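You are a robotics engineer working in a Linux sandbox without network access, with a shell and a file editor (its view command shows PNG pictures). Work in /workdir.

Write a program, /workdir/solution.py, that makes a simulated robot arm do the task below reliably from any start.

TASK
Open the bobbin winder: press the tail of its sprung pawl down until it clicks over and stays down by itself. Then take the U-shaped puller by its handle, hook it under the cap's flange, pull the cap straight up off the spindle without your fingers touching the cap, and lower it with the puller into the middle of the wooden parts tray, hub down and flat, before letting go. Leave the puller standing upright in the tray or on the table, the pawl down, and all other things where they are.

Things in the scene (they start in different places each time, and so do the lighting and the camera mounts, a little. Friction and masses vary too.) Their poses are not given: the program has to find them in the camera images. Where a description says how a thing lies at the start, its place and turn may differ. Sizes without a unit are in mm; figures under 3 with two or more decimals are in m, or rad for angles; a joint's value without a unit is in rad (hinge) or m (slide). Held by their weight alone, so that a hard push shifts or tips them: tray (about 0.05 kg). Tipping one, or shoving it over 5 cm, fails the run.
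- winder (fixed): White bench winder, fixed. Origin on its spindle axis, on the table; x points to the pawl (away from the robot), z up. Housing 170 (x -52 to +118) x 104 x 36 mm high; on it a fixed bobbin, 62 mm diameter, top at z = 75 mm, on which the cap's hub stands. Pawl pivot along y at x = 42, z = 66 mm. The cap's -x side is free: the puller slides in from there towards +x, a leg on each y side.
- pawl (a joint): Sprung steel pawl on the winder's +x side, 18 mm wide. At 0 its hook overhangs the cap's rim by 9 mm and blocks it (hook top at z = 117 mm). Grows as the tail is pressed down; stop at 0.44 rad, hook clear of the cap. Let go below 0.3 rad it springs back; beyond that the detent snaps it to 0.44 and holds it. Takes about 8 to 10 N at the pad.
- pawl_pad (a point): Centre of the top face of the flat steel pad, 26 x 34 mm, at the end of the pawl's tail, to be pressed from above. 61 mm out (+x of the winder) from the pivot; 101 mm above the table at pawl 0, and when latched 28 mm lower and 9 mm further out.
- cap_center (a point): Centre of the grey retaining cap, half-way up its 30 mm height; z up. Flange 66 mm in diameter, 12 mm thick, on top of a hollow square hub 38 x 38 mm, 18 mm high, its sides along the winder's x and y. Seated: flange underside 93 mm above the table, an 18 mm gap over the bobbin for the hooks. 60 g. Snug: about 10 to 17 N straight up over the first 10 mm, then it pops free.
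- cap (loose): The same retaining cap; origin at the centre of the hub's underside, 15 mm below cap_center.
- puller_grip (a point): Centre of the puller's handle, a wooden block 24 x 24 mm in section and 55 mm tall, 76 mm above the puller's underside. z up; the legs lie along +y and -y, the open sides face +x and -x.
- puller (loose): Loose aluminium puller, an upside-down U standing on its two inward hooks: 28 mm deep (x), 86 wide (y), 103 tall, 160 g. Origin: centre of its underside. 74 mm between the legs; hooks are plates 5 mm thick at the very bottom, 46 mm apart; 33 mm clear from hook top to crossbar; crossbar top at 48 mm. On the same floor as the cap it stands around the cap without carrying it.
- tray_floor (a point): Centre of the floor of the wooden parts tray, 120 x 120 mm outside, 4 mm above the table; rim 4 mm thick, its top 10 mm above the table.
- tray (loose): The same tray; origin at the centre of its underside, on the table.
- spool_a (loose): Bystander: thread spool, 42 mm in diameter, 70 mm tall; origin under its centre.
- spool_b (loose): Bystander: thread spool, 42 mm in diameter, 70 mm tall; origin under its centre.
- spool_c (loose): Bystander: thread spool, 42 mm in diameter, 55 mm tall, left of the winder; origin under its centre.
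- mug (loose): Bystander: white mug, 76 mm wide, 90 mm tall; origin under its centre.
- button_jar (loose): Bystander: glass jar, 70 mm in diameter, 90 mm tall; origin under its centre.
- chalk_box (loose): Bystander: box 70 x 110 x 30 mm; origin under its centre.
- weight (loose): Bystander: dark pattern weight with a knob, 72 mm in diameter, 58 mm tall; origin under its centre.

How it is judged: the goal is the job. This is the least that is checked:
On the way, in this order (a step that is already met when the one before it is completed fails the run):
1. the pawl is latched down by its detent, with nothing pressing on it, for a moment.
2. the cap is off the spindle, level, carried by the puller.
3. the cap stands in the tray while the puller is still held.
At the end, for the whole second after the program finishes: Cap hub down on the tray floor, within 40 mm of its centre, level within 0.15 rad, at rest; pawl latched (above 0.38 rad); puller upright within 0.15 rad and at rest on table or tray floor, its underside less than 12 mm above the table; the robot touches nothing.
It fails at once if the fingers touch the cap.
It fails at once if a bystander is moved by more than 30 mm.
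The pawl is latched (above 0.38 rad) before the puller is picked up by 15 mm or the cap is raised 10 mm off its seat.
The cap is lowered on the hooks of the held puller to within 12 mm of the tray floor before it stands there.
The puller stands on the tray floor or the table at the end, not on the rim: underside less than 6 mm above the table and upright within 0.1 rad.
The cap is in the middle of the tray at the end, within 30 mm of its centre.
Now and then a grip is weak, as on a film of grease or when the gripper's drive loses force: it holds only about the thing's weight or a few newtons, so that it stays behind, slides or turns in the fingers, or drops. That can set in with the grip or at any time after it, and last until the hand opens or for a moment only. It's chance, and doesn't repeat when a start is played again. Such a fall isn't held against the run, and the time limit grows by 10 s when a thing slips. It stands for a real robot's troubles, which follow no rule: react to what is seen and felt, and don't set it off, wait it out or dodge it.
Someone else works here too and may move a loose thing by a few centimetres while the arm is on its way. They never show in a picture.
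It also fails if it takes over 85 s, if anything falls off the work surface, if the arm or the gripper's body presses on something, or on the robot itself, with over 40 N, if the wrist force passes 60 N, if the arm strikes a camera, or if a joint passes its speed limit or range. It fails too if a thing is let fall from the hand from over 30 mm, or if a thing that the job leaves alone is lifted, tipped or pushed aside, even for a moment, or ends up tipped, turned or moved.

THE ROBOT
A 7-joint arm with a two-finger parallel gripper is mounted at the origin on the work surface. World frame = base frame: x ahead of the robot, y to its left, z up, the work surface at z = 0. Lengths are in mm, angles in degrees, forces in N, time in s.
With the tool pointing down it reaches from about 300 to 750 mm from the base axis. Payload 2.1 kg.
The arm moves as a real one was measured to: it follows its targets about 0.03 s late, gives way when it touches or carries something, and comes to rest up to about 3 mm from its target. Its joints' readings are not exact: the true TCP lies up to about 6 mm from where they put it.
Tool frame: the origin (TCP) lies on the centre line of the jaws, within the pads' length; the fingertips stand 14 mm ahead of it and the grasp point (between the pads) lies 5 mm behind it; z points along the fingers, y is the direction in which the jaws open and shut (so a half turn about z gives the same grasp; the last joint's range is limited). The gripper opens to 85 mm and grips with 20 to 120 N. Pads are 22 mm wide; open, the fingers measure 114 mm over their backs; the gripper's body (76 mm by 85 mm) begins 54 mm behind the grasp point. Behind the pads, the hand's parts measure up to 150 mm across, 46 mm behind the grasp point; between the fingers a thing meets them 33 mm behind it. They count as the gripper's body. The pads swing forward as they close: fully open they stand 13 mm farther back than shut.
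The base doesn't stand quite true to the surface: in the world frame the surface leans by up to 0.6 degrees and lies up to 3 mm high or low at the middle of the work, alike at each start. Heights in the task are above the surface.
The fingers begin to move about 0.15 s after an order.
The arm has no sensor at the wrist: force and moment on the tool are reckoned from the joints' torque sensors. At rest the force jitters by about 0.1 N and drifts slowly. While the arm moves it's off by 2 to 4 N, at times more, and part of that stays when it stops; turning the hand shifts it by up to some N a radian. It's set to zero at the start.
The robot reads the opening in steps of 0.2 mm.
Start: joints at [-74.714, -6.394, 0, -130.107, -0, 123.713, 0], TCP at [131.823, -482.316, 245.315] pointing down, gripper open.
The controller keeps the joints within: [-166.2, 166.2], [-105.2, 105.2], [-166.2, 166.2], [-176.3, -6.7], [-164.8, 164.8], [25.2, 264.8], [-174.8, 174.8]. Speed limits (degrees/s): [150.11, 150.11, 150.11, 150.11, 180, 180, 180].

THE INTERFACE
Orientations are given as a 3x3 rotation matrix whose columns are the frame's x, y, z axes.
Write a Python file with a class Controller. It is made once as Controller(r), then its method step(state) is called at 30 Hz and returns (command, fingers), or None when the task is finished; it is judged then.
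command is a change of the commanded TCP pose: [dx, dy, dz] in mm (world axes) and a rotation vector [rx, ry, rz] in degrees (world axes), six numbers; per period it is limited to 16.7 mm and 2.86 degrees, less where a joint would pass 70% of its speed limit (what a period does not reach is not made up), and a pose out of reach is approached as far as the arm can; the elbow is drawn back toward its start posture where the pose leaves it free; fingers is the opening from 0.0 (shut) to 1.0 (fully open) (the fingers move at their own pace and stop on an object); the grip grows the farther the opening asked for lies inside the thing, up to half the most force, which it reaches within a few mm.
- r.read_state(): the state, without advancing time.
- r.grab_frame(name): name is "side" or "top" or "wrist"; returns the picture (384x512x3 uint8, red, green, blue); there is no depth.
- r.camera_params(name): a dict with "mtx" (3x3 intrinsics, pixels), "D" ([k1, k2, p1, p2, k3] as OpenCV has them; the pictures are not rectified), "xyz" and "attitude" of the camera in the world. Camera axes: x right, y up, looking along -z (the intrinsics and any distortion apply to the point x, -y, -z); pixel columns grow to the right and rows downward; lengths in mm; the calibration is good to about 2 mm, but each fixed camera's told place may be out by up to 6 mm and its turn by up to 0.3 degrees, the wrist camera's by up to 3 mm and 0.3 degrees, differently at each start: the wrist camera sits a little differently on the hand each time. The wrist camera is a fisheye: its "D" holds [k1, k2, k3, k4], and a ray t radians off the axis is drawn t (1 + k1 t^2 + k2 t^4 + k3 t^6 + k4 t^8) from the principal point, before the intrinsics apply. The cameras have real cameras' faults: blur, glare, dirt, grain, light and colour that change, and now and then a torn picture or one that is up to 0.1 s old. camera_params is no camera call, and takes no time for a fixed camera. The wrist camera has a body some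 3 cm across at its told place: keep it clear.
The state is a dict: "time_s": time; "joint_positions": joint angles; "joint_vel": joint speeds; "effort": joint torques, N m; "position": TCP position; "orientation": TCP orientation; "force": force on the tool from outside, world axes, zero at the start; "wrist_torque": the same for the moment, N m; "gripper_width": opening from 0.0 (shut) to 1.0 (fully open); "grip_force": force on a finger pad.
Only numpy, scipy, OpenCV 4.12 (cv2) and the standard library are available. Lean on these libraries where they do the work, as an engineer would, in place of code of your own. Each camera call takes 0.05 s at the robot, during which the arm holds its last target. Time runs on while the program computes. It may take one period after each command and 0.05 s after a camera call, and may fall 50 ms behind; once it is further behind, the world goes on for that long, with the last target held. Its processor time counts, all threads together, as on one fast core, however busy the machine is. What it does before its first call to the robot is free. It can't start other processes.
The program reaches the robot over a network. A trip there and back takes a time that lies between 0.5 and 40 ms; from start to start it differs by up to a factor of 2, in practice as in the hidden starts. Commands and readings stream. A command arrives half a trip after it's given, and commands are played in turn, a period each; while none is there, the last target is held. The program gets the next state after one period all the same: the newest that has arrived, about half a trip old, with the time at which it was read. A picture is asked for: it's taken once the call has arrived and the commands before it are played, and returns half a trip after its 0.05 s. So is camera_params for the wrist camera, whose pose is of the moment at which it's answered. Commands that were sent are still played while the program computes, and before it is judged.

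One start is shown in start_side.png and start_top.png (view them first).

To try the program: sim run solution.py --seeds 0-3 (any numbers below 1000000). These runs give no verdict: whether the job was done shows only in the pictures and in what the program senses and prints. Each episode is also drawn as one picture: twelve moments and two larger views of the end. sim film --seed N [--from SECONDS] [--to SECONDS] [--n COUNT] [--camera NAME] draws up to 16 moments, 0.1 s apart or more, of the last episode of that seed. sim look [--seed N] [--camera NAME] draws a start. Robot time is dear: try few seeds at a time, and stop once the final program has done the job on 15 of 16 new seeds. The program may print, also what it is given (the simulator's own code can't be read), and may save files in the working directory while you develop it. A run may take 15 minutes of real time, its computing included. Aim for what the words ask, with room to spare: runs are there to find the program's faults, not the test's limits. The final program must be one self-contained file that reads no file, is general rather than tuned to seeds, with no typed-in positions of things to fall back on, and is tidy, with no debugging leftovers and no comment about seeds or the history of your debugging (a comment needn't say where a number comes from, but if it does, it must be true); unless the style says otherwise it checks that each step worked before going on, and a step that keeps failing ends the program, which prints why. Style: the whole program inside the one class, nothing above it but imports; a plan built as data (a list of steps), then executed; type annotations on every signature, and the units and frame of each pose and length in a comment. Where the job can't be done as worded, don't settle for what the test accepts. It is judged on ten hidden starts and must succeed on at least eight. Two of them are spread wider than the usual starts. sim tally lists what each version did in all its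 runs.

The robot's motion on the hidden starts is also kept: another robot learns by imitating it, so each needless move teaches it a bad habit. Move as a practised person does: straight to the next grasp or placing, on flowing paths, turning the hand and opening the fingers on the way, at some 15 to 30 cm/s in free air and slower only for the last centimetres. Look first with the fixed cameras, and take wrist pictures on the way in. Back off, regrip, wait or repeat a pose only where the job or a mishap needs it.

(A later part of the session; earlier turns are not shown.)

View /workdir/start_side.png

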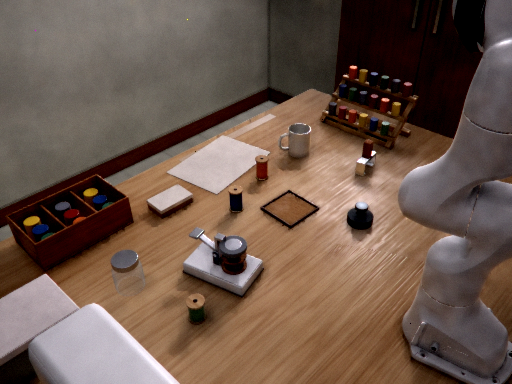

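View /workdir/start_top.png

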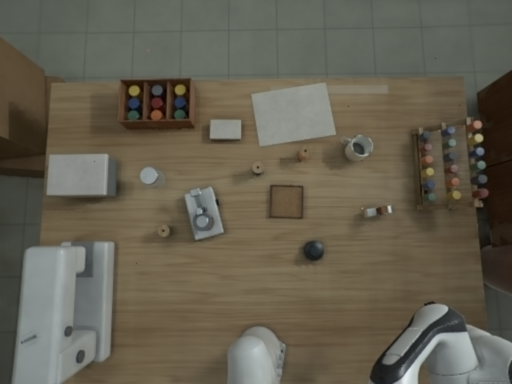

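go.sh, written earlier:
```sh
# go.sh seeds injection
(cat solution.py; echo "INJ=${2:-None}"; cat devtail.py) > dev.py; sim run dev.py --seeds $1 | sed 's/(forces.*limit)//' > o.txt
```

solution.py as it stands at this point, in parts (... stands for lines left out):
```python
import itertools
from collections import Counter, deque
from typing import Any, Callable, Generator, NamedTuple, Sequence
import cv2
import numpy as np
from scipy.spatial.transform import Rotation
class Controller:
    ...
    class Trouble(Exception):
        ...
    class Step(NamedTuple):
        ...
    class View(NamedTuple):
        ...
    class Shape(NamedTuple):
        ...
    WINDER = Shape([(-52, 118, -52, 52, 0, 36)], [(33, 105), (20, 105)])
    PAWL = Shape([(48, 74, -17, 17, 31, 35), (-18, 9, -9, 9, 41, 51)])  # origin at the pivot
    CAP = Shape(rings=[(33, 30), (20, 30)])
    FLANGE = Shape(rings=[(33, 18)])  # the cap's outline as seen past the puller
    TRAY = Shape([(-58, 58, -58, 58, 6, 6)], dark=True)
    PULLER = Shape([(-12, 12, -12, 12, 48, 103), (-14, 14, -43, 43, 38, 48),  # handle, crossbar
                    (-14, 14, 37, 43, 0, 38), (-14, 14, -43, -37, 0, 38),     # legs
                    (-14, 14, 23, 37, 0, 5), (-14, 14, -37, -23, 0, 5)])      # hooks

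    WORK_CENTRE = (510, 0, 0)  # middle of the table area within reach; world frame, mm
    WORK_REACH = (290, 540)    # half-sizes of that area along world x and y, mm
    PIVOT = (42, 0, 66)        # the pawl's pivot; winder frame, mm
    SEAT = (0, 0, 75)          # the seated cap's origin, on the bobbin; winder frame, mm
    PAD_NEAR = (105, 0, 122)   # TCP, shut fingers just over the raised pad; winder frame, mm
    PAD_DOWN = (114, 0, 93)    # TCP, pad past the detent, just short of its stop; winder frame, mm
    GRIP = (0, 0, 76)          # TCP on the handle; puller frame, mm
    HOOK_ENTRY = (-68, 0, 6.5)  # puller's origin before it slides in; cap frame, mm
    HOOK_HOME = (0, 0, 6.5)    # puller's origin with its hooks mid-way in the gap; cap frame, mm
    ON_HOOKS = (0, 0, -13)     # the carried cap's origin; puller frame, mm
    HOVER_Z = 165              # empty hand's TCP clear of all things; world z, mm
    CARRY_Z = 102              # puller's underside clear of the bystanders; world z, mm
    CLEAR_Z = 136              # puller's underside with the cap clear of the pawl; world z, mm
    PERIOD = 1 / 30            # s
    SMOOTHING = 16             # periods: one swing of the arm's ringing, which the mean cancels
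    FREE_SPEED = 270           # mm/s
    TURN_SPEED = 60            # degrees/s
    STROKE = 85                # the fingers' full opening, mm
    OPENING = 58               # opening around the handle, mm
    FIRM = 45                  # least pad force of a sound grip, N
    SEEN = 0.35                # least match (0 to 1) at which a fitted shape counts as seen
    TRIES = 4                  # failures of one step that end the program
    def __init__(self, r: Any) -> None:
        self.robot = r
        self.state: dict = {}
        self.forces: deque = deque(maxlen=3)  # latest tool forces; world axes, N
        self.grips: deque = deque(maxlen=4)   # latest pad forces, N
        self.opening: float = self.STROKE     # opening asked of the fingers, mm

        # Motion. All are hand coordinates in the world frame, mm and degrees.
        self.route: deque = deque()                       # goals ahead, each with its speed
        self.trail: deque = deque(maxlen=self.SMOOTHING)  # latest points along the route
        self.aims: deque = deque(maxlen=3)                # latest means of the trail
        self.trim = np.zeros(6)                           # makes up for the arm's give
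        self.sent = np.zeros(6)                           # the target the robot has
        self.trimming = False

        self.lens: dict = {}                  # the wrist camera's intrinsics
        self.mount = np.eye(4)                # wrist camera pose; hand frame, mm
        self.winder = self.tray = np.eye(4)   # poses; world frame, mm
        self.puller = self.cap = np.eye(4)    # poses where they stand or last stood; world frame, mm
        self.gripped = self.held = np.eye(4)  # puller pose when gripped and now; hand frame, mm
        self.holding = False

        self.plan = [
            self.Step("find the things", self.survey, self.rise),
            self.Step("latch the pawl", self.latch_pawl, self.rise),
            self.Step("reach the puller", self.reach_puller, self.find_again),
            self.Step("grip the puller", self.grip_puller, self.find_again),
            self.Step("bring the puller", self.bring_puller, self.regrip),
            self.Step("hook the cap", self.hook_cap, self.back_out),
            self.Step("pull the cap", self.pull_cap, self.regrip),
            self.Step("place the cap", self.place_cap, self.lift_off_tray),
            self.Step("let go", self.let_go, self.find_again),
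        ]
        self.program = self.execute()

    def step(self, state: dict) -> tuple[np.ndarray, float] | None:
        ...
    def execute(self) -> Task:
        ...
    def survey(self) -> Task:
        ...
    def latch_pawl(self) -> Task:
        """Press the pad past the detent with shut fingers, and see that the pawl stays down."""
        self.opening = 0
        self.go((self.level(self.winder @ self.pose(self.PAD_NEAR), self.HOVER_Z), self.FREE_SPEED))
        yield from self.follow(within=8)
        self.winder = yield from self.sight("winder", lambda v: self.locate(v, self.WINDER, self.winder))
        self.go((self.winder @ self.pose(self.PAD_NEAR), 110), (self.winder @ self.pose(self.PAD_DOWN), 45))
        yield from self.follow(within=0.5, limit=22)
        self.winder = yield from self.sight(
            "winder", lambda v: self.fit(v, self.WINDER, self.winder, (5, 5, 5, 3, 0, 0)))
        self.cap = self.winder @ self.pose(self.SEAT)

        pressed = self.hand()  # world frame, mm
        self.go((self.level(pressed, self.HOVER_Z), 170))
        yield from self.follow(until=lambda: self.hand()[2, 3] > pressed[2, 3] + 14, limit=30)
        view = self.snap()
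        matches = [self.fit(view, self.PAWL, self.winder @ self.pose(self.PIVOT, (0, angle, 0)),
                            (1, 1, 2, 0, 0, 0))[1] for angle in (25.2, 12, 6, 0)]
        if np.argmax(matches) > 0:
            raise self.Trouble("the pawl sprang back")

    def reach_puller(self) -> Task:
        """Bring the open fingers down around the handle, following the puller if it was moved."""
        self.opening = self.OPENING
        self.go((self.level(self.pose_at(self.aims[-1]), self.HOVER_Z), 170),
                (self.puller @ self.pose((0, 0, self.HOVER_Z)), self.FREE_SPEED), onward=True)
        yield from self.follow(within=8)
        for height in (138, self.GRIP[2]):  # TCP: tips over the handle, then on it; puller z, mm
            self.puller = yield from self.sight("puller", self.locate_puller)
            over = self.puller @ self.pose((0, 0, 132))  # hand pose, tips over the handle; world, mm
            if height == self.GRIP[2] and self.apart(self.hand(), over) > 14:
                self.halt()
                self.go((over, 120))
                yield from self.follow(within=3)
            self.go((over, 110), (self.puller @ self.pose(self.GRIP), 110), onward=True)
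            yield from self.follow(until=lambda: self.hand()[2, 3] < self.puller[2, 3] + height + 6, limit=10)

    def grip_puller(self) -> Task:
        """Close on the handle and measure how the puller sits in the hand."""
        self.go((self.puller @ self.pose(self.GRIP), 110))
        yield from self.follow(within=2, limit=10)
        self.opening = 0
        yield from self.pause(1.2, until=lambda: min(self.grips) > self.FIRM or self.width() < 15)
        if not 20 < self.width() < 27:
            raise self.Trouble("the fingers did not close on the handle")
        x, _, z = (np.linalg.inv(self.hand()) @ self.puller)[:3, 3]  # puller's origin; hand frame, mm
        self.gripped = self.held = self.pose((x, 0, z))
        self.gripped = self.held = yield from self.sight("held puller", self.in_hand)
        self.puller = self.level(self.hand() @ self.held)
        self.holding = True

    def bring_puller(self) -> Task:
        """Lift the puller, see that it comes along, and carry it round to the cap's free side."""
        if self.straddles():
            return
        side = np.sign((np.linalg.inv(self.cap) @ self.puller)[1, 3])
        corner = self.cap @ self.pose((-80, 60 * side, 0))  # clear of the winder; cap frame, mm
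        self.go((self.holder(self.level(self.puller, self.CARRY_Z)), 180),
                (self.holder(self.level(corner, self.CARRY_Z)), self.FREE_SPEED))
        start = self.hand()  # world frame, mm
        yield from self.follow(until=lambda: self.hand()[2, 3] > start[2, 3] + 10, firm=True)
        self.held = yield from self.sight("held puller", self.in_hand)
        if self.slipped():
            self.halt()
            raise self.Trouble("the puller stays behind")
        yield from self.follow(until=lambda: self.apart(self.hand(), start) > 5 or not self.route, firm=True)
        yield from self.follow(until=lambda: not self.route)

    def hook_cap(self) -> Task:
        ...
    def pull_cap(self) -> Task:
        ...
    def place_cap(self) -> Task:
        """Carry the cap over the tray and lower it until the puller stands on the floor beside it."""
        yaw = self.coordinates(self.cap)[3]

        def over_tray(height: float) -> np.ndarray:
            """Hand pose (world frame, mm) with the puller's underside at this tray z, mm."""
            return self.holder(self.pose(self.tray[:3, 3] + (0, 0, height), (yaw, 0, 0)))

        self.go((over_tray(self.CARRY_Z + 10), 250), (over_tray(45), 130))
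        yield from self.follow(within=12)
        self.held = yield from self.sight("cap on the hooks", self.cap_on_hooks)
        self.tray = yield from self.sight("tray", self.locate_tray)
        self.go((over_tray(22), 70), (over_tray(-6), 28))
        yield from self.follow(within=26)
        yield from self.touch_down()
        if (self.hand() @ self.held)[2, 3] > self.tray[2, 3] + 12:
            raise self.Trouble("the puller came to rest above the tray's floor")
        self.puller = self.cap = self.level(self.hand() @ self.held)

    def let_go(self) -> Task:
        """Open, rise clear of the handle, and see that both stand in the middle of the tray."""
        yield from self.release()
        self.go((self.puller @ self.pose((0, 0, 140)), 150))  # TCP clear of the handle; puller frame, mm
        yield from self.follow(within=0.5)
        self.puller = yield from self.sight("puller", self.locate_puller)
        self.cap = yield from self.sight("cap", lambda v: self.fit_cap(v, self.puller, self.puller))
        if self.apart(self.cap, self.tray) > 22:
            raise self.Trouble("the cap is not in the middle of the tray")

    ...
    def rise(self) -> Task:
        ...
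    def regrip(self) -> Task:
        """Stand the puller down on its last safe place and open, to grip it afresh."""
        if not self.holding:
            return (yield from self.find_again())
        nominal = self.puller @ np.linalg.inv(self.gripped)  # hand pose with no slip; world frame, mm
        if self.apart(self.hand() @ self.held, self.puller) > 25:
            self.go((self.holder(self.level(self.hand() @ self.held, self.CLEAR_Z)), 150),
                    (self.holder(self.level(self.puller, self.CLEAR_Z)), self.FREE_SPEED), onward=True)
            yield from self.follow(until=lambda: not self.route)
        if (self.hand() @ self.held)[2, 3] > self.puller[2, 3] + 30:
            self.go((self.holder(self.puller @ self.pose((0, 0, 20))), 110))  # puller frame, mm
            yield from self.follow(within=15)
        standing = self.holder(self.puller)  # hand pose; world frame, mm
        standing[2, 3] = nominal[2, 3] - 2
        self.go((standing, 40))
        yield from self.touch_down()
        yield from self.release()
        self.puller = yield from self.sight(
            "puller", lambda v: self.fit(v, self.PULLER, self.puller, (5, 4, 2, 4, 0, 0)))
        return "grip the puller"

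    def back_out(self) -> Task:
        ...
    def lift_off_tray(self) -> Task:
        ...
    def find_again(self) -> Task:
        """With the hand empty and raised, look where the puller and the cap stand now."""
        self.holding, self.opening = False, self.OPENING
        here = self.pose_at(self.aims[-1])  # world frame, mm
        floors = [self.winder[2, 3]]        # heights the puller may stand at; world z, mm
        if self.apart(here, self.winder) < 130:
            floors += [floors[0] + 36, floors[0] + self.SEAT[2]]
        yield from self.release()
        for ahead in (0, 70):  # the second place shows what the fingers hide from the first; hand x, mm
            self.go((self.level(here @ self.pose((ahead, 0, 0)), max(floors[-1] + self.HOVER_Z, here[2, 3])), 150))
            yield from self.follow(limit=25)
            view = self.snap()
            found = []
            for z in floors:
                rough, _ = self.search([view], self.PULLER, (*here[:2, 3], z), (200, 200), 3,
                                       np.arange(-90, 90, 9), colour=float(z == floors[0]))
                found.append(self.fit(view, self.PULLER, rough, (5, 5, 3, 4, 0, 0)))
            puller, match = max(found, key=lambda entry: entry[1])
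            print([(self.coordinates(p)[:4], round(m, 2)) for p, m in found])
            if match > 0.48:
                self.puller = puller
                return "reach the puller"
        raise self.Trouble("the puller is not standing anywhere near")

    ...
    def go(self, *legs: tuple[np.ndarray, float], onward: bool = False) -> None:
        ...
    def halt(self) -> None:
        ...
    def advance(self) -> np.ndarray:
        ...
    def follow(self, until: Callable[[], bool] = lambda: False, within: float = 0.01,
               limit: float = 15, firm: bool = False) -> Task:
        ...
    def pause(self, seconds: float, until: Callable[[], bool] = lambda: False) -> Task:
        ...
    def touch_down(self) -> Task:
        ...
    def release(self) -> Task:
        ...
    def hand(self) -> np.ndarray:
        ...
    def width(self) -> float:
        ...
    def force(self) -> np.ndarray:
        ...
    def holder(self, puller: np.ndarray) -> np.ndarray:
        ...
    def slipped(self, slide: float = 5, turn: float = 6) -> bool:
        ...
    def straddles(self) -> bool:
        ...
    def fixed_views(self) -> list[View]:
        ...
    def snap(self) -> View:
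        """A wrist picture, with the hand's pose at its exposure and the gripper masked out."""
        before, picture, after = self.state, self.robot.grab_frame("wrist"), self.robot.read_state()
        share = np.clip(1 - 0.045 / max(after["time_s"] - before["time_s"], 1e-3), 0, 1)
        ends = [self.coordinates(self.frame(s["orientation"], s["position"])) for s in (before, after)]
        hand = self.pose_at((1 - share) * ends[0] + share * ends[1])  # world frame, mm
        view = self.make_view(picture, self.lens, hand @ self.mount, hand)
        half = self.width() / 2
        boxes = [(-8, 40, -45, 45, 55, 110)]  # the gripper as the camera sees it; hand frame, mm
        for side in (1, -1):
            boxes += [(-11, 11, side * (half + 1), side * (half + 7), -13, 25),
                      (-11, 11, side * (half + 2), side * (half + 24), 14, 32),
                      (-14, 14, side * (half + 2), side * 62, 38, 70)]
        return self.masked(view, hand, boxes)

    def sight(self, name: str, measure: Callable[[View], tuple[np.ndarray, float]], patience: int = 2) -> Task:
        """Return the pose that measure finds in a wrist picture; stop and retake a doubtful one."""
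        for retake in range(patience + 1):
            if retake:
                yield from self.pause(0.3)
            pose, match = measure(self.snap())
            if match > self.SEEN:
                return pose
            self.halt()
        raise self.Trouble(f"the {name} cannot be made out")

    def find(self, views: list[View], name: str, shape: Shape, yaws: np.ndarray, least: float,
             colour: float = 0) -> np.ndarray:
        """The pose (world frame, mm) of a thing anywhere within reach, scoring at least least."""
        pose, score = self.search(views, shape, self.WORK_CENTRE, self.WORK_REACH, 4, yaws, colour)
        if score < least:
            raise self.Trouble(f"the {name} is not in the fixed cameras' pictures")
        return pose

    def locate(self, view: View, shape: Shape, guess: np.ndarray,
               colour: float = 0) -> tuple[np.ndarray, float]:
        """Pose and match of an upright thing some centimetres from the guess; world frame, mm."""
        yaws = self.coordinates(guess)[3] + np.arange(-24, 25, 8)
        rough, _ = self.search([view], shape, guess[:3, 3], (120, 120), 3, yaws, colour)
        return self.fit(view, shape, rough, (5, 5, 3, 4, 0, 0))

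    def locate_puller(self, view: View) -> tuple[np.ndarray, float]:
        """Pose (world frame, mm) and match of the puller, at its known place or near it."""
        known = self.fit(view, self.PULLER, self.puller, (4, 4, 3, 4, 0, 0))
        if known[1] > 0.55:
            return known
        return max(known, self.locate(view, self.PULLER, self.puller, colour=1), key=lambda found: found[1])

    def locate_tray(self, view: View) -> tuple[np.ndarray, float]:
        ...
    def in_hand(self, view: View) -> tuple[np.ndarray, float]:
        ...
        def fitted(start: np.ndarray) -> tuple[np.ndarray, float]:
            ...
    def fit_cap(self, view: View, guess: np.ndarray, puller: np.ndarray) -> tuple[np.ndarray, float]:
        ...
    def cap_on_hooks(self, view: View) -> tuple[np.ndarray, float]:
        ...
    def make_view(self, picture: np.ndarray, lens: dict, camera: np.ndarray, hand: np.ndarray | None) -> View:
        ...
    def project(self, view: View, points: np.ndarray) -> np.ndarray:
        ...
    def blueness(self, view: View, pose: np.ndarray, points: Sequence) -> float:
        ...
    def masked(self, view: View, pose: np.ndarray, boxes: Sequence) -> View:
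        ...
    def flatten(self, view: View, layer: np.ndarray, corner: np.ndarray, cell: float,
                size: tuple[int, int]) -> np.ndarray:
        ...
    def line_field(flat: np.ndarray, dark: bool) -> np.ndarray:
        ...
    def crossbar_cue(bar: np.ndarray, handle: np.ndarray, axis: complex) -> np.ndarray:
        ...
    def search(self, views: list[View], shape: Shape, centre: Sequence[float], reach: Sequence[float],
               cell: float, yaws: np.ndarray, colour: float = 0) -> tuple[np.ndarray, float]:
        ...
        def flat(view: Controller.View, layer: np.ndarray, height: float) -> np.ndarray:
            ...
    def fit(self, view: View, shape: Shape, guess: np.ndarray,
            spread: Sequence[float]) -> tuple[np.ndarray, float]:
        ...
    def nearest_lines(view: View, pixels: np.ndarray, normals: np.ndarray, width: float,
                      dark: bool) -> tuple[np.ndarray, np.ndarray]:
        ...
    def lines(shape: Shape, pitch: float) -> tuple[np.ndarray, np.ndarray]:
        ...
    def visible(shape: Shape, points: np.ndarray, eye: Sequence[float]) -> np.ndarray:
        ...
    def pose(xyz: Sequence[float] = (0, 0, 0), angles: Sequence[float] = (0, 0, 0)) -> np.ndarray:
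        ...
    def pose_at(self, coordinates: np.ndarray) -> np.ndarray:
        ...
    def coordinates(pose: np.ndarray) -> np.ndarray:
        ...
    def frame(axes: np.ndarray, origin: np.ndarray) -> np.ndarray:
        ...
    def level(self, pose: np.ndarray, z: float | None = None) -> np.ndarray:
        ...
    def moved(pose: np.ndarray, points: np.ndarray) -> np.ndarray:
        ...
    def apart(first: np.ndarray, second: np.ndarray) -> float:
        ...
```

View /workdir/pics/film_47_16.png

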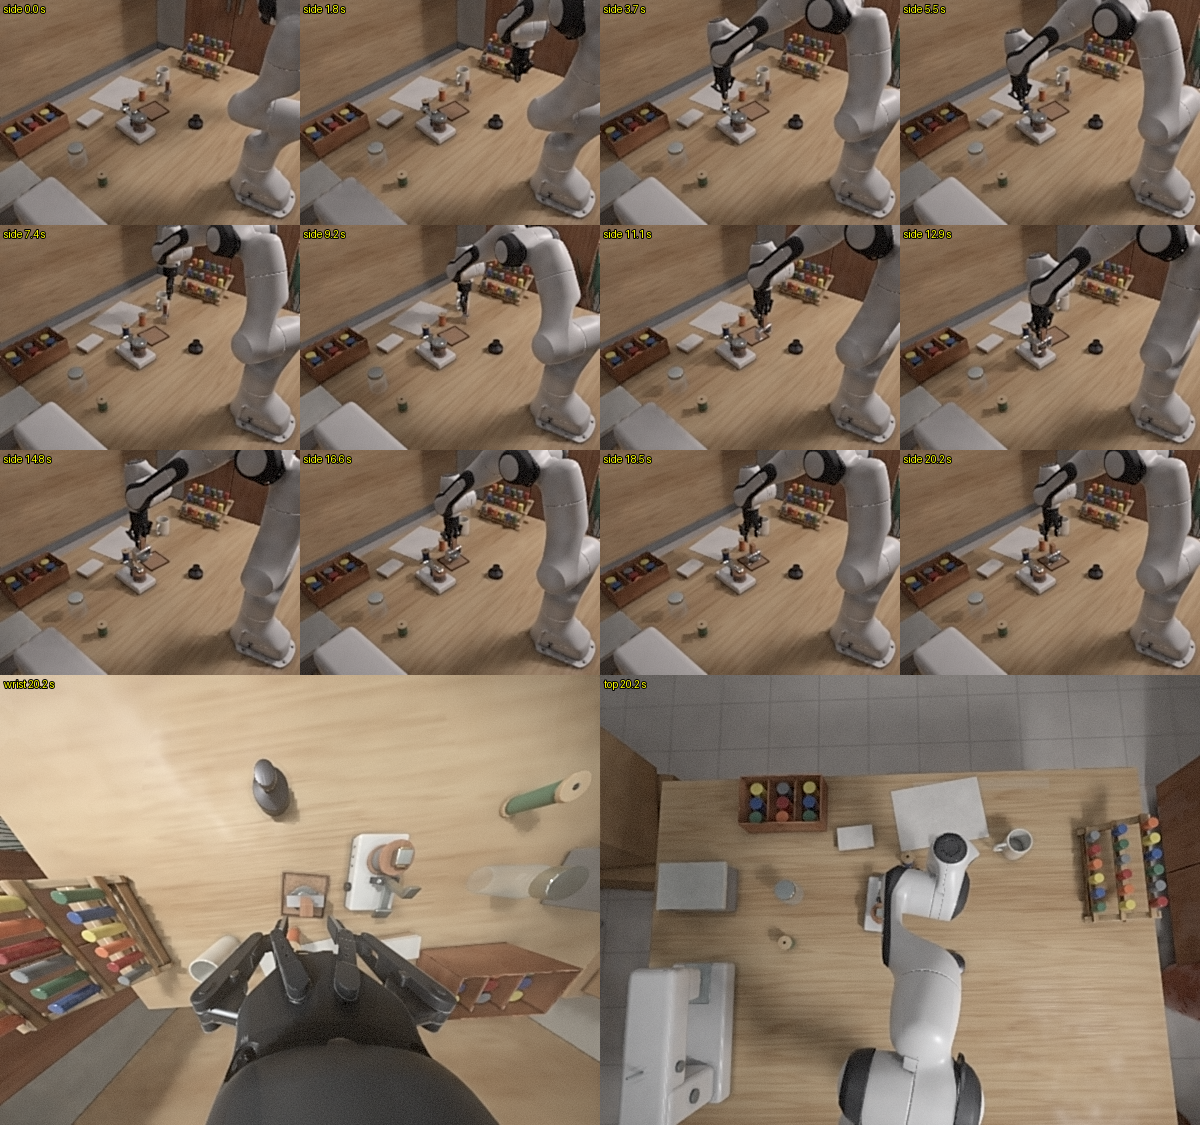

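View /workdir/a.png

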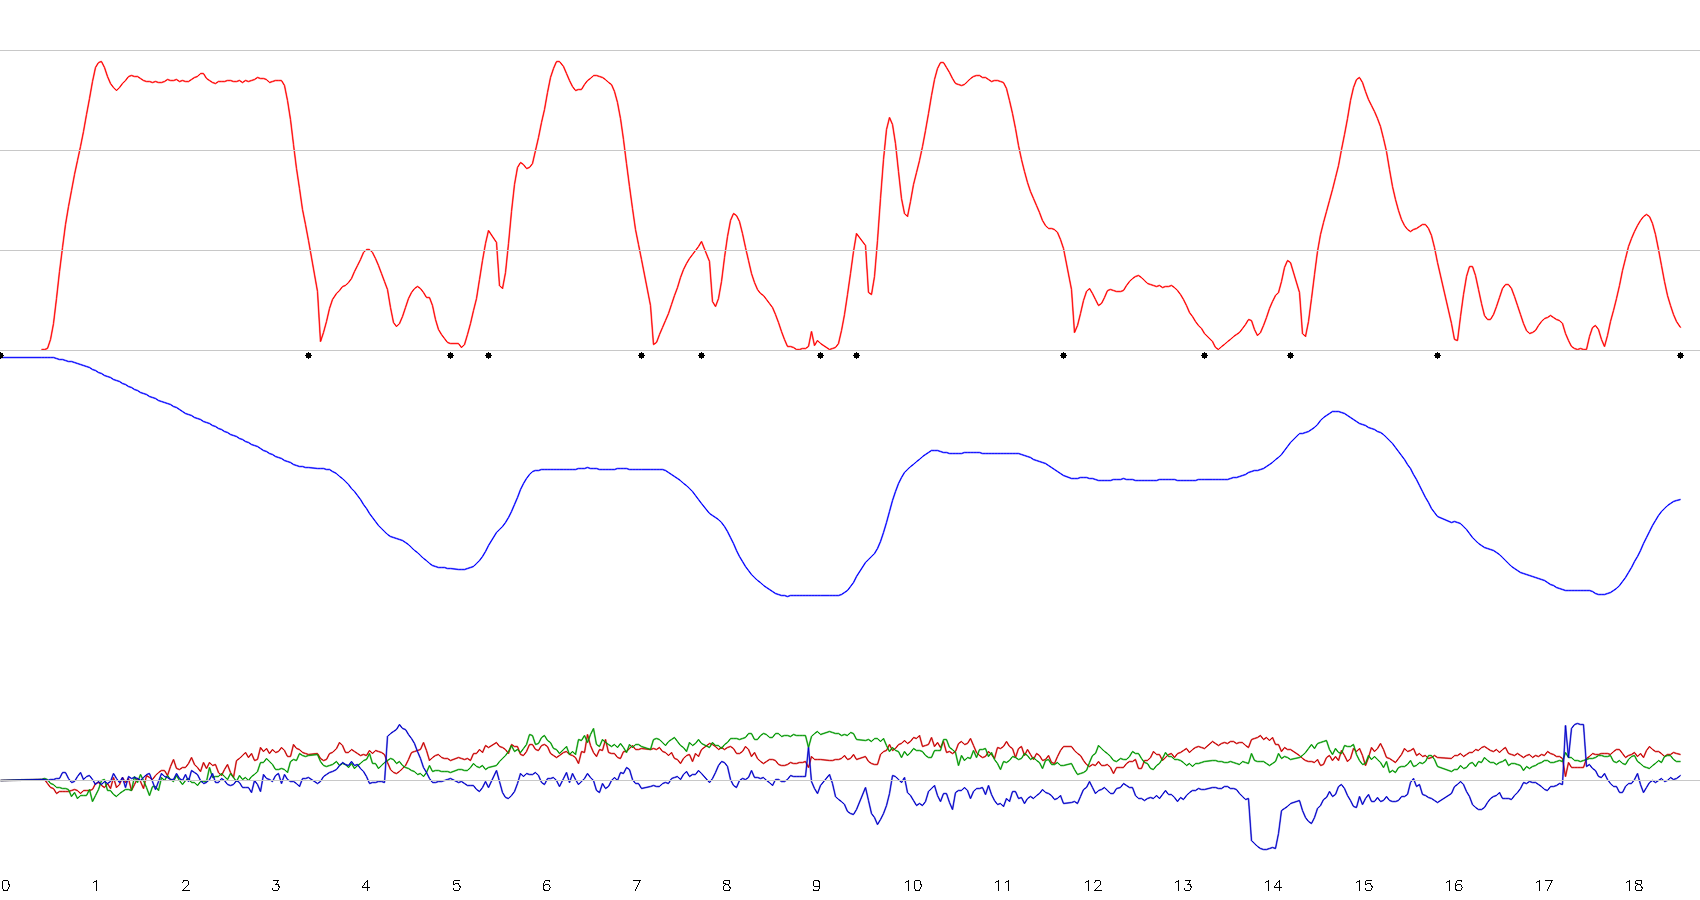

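```bash
cd /workdir; cat > ed.py <<'E'
s=open('solution.py').read()
def rep(a,b):
    global s
    assert s.count(a)==1,(s.count(a),a); s=s.replace(a,b)
def between(a,b,new):
    global s
    i=s.index(a);j=s.index(b,i);s=s[:i]+new+s[j:]
def save(): open('solution.py','w').write(s)
E
python3 - <<'E'
from ed import *
rep("1 - 0.045 /","1 - 0.055 /")
between('''        self.winder = yield from self.sight(
            "winder", lambda v: self.fit''','''    def grip_puller''','''        self.winder = yield from self.sight("winder", lambda v: self.refine(v, self.WINDER, self.winder))
        self.cap = self.winder @ self.pose(self.SEAT)
        angles = (25.2, 21, 12, 6, 0)  # of the pawl, degrees; the detent takes it from 17 on
        matches = [self.fit(self.view, self.PAWL, self.winder @ self.pose(self.PIVOT, (0, angle, 0)),
                            (1, 1, 1, 0, 0, 0))[1] for angle in angles]
        if angles[np.argmax(matches)] < 17:
            raise self.Trouble("the pawl did not click over")

    def reach_puller(self) -> Task:
        """Bring the open fingers down around the handle, following the puller if it was moved."""
        here = self.pose_at(self.aims[-1])  # world frame, mm
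        self.go((self.level(here, max(here[2, 3], self.HOVER_Z)), 170),
                (self.puller @ self.pose((0, 0, self.HOVER_Z)), self.FREE_SPEED))
        yield from self.follow(until=lambda: not self.route or self.hand()[2, 3] > here[2, 3] + 10, limit=25)
        self.opening = self.OPENING
        yield from self.follow(within=8)
        self.puller = yield from self.sight("puller", self.locate_puller)
        floor = self.puller[2, 3]  # world z, mm; kept, as a picture taken while sinking tells it badly

        self.go((self.puller @ self.pose(self.OVER_HANDLE), 100), (self.puller @ self.pose(self.GRIP), 110))
        yield from self.follow(until=lambda: self.hand()[2, 3] < floor + self.OVER_HANDLE[2] + 12, limit=10)
        before = self.puller
        self.puller = self.level((yield from self.sight("puller", self.locate_puller)), floor)
        if self.apart(self.puller, before) > 7:
            self.halt()
            self.go((self.puller @ self.pose(self.OVER_HANDLE), 120))
            yield from self.follow(within=3, limit=10)

''')
rep("    GRIP = (0, 0, 76)          #","    OVER_HANDLE = (0, 0, 132)  # TCP, fingertips clear of the handle's top; puller frame, mm\n    GRIP = (0, 0, 77)          #")
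rep("""        self.tray = yield from self.sight("tray", self.locate_tray)
""","""        self.tray = self.level((yield from self.sight("tray", self.locate_tray)), self.winder[2, 3])
""")
rep("""            pose, match = measure(self.snap())
""","""            self.view = self.snap()
            pose, match = measure(self.view)
""")
rep("        self.mount = np.eye(4) ","        self.view: Any = None                 # its latest picture\n        self.mount = np.eye(4) ")
rep('''    def locate(self''','''    def refine(self, view: View, shape: Shape, guess: np.ndarray) -> tuple[np.ndarray, float]:
        """Pose and match of an upright thing a few millimetres from the guess; world frame, mm."""
        return self.fit(view, shape, guess, (5, 5, 3, 4, 0, 0))

    def locate(self''')
rep("        return self.fit(view, shape, rough, (5, 5, 3, 4, 0, 0))","        return self.refine(view, shape, rough)")
rep("self.fit(view, self.PULLER, self.puller, (4, 4, 3, 4, 0, 0))","self.refine(view, self.PULLER, self.puller)")
rep("self.fit(view, self.PULLER, rough, (5, 5, 3, 4, 0, 0))","self.refine(view, self.PULLER, rough)")
rep('''self.sight(
            "puller", lambda v: self.fit(v, self.PULLER, self.puller, (5, 4, 2, 4, 0, 0)))''','''self.sight("puller", lambda v: self.refine(v, self.PULLER, self.puller))''')
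between("    def go(","    def halt",'''    def go(self, *legs: tuple[np.ndarray, float]) -> None:
        """Set the route: hand poses (world frame, mm), each with the speed towards it."""
        self.route = deque((self.coordinates(pose), speed) for pose, speed in legs)

''')
rep(", self.FREE_SPEED), onward=True)",", self.FREE_SPEED))")
rep("""        yield from self.release()
        for ahead""","""        yield from self.release()
        yield from self.pause(0.3)
        for ahead""")
save()
E
sh go.sh 20-23 "('bring the puller',38,25,8)"; grep -v "STEP" o.txt | cut -c1-200
cat > endv.py <<'E'
import pickle,glob,cv2,numpy as np,sys
O=[]
for f in sorted(glob.glob('data/r_*'))[-int(sys.argv[1]):]:
    e=pickle.load(open(f,'rb'));ti=[float(n.split()[0]) for n in e['N'] if 'INJECT' in n]
    w=[v for v in e['V'] if v[2][2] is not None and v[0]>(ti[0]+1 if ti else 99)] or [e['V'][-3]]
    O.append(np.vstack([cv2.resize(w[0][1][90:290,146:366,::-1],None,fx=2,fy=2,interpolation=cv2.INTER_CUBIC),cv2.resize(e['V'][-1][1][120:320,170:390,::-1],None,fx=2,fy=2,interpolation=cv2.INTER_CUBIC)]))
cv2.imwrite('a.png',np.hstack(O))
E
python3 endv.py 4
```

View /workdir/a.png

```text
seed 20: ran (18.78 s, 1.03 s of it while the program computed)
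  peaks : {'wrist_N': 5.8, 'joint_speed': 0.23}; upsets: ['puller was moved 26 mm at 1.6 s']
  printed:
    # 3.37 winder [472.6  49.   -1.7   0.7   0.    0. ] 0.7
    # 4.92 winder [471.8  49.8  -0.4   0.9   0.    0. ] 0.69
    # 7.31 puller [ 448.3 -322.9   -1.   -16.3    0.     0. ] 0.61
    # 7.98 puller [ 449.1 -322.5   -2.6  -16.     0.     0. ] 0.67
    # 9.3 held puller [  0.4   0.8 -76.9   0.5  -0.4  -0. ] 0.75
    # 9.66 held puller [  0.5   0.9 -76.9   0.8  -0.5  -0. ] 0.73
    # 10.64 INJECT [ 432.3 -221.3  178.6  -10.4    0.7    0.2]
    11.1 s, bring the puller: the puller slid out of the fingers
    [(array([430.7,  30.5,   0.4,   5.7]), 0.4)]
    [(array([465.9,   0.6,  -0.1, -90. ]), 0.43)]
    13.9 s, bring the puller: the puller is not standing anywhere near
    [(array([465.6,  -0.2,   0.6, -90.3]), 0.42)]
    [(array([472.4,   0.6,   0.3, -87. ]), 0.35)]
    15.6 s, bring the puller: the puller is not standing anywhere near
    [(array([470.2,   1.3,  -0.2, -89.4]), 0.39)]
    [(array([474.2,   1.3,  -0.5, -90. ]), 0.31)]
    17.1 s, bring the puller: the puller is not standing anywhere near
    Giving up: 'bring the puller' failed 4 times.
seed 21: ran (32.76 s, 1.51 s of it while the program computed)
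  peaks : {'wrist_N': 9.0, 'joint_speed': 0.35}
  printed:
    # 3.57 winder [581.9  55.   -0.4 -16.5   0.    0. ] 0.72
    # 5.12 winder [580.2  54.7   0.9 -16.    0.    0. ] 0.64
    # 6.88 puller [ 645.  -216.8   -0.6   16.     0.     0. ] 0.62
    # 7.42 puller [ 646.3 -216.6   -4.9   13.6    0.     0. ] 0.7
    # 8.72 held puller [ -0.    0.5 -77.   -0.1   0.6  -0. ] 0.64
    # 9.07 held puller [ -0.3   0.4 -76.2  -0.1   0.7  -0. ] 0.67
    # 10.06 INJECT [ 588.8 -132.   178.8    2.6   -0.3    0.1]
    10.6 s, hook the cap: the puller slid out of the fingers
    [(array([540.3,  54.4,  -0.2, -13.4]), 0.52), (array([521.6,  54.8,  37.8, -18. ]), 0.47), (array([511.5,  47.3,  74.1, -21.5]), 0.46)]
    # 13.45 puller [543.2  69.2  -0.2 -11.8   0.    0. ] 0.45
    # 14.03 puller [543.7  70.6  -0.3 -12.6   0.    0. ] 0.44
    15.3 s, grip the puller: the fingers did not close on the handle
    [(array([547.1,  72.3,   0.2, -18.4]), 0.5), (array([456.8,  11.2,  36.1, -90.3]), 0.56), (array([477. ,   9.7,  75. ,   0.2]), 0.6)]
    # 18.65 puller [507.8  51.4  73.7 -10.2   0.    0. ] 0.43
    # 19.41 puller [510.4  61.9  73.5 -11.7   0.    0. ] 0.44
    21.4 s, grip the puller: the fingers did not close on the handle
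    [(array([543.7,  70.5,   1.8, -11. ]), 0.47), (array([530.9,  64.3,  37. , -10.3]), 0.53), (array([467.9,   6.5,  74.9,   2.6]), 0.62)]
    # 24.23 puller [465.6   8.7  76.7   0.4   0.    0. ] 0.35
    # 24.57 puller [507.7  71.5  74.8 -13.7   0.    0. ] 0.36
    # 25.39 puller [508.8  68.6  74.6 -14.    0.    0. ] 0.46
    26.8 s, grip the puller: the fingers did not close on the handle
    [(array([544.3,  69.8,   1.9, -11.5]), 0.5), (array([529.6,  65.8,  37.2,  -6.4]), 0.53), (array([513.5,  70.9,  74.7, -15.6]), 0.36)]
    # 29.49 puller [531.7  63.8  36.1  -9.1   0.    0. ] 0.53
    # 30.08 puller [531.4  64.   34.1 -10.7   0.    0. ] 0.46
    31.3 s, grip the puller: the fingers did not close on the handle
    Giving up: 'grip the puller' failed 4 times.
seed 22: ran (21.24 s, 0.28 s of it while the program computed)
  peaks : {'wrist_N': 7.11, 'joint_speed': 0.35}
  printed:
    # 3.57 winder [524.4  73.5  -2.1   6.1   0.    0. ] 0.68
    # 5.17 winder [523.2  73.4  -0.8   6.4   0.    0. ] 0.67
    # 6.96 puller [441.7 -62.8  -3.6  -7.6   0.    0. ] 0.64
    # 7.58 puller [442.4 -62.9  -6.   -7.9   0.    0. ] 0.68
    # 8.88 held puller [ -0.5   1.5 -76.2   0.3  -0.4   0. ] 0.61
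    9.1 s, bring the puller: the grip has gone weak
    # 9.81 touch [-69.8 135.3  -3.7 -15.1  -0.   -0. ] [1.8 0.  1.3]
    # 10.07 puller [441.2 -63.3  -2.9  -7.8   0.    0. ] 0.64
    # 10.87 held puller [ -0.1   1.5 -76.1   0.2  -0.6   0. ] 0.64
    # 11.27 held puller [ -0.2   1.3 -75.5   0.4  -0.6  -0. ] 0.61
    # 12.53 held puller [  0.2   1.  -77.1   0.1  -0.4   0. ] 0.65
    # 14.08 held puller [ -0.5   1.1 -75.6   0.1  -0.5   0. ] 0.62
    # 15.04 cap on the hooks [ -0.5   1.1 -75.8   0.2  -0.6   0. ] 0.63
    # 16.94 cap on the hooks [ -0.6   1.  -75.8   0.3  -0.4  -0. ] 0.65
    # 16.94 tray [ 537.8 -186.1   -3.    -0.2    0.     0. ] 0.57
    # 18.46 touch [ 0.1 -0.2  3.7  6.6  0.1 -0.1] [1.4 0.2 4. ]
    # 19.66 puller [ 537.5 -186.5    1.4    6.7    0.     0. ] 0.71
    # 19.66 cap [ 544.9 -185.4    1.4    6.7    0.     0. ] 0.7
    Done: the pawl is latched, and the cap and the puller stand in the tray.
seed 23: ran (32.27 s, 1.57 s of it while the program computed)
  peaks : {'wrist_N': 12.5, 'joint_speed': 0.26}; upsets: ['puller was moved 27 mm at 1.9 s']
  printed:
    # 3.44 winder [518.6  80.1   0.9 -15.6   0.    0. ] 0.58
    # 5.03 winder [516.4  81.3   1.6 -15.5   0.    0. ] 0.51
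    # 6.69 puller [ 526.2 -112.8    0.3  -24.5    0.     0. ] 0.55
    # 7.4 puller [ 526.2 -113.3   -0.9  -23.7    0.     0. ] 0.6
    # 8.76 held puller [ -0.4   1.2 -76.6   0.2  -0.2  -0. ] 0.6
    # 9.16 held puller [ -0.5   1.  -76.4   0.1  -0.3   0. ] 0.59
    # 10.12 INJECT [470.1 -27.1 178.3 -19.    0.6  -0.2]
    10.6 s, hook the cap: the puller slid out of the fingers
    [(array([476. ,  82.8,   1.9, -11.4]), 0.49), (array([465.1,  87. ,  37.8, -10.5]), 0.51), (array([442.6,  85.6,  76.4, -15.4]), 0.29)]
    # 13.32 puller [467.7  90.1  37.6 -11.8   0.    0. ] 0.46
    # 13.91 puller [466.9  91.2  37.4 -11.5   0.    0. ] 0.42
    15.1 s, grip the puller: the fingers did not close on the handle
    [(array([477.3,  84.2,   1.7, -11.4]), 0.49), (array([389.1,  74.5,  38.6,  -9.3]), 0.45), (array([451.8,  91.3,  75.3, -13.9]), 0.32)]
    # 18.21 puller [476.8  83.6   1.3 -12.    0.    0. ] 0.43
    # 18.8 puller [477.4  83.7   0.4  -9.5   0.    0. ] 0.4
    20.0 s, grip the puller: the fingers did not close on the handle
    [(array([477.3,  85.4,   3. , -10.5]), 0.48), (array([390.7,  52.9,  37.7, -17. ]), 0.44), (array([456.8,  83.9,  75.4, -10.9]), 0.37)]
    # 23.33 puller [477.   89.9   4.1 -14.1   0.    0. ] 0.44
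    # 23.89 puller [476.3  93.5   5.3 -16.1   0.    0. ] 0.39
    25.1 s, grip the puller: the fingers did not close on the handle
    [(array([478.8,  94. ,   2.4, -18.2]), 0.43), (array([390.2,  56.6,  35.1, -17.6]), 0.52), (array([457.7,  98.8,  75.5, -16.4]), 0.38)]
    # 28.55 puller [452.6  86.8  34.6 -13.3   0.    0. ] 0.37
    # 29.42 puller [455.8  88.5  33.5 -12.5   0.    0. ] 0.36
    30.8 s, grip the puller: the fingers did not close on the handle
    Giving up: 'grip the puller' failed 4 times.
seed 20 drawn, picture: /workdir/pics/film_51_20.png
seed 21 drawn, picture: /workdir/pics/film_51_21.png
seed 22 drawn, picture: /workdir/pics/film_51_22.png
seed 23 drawn, picture: /workdir/pics/film_51_23.png
4 run
```

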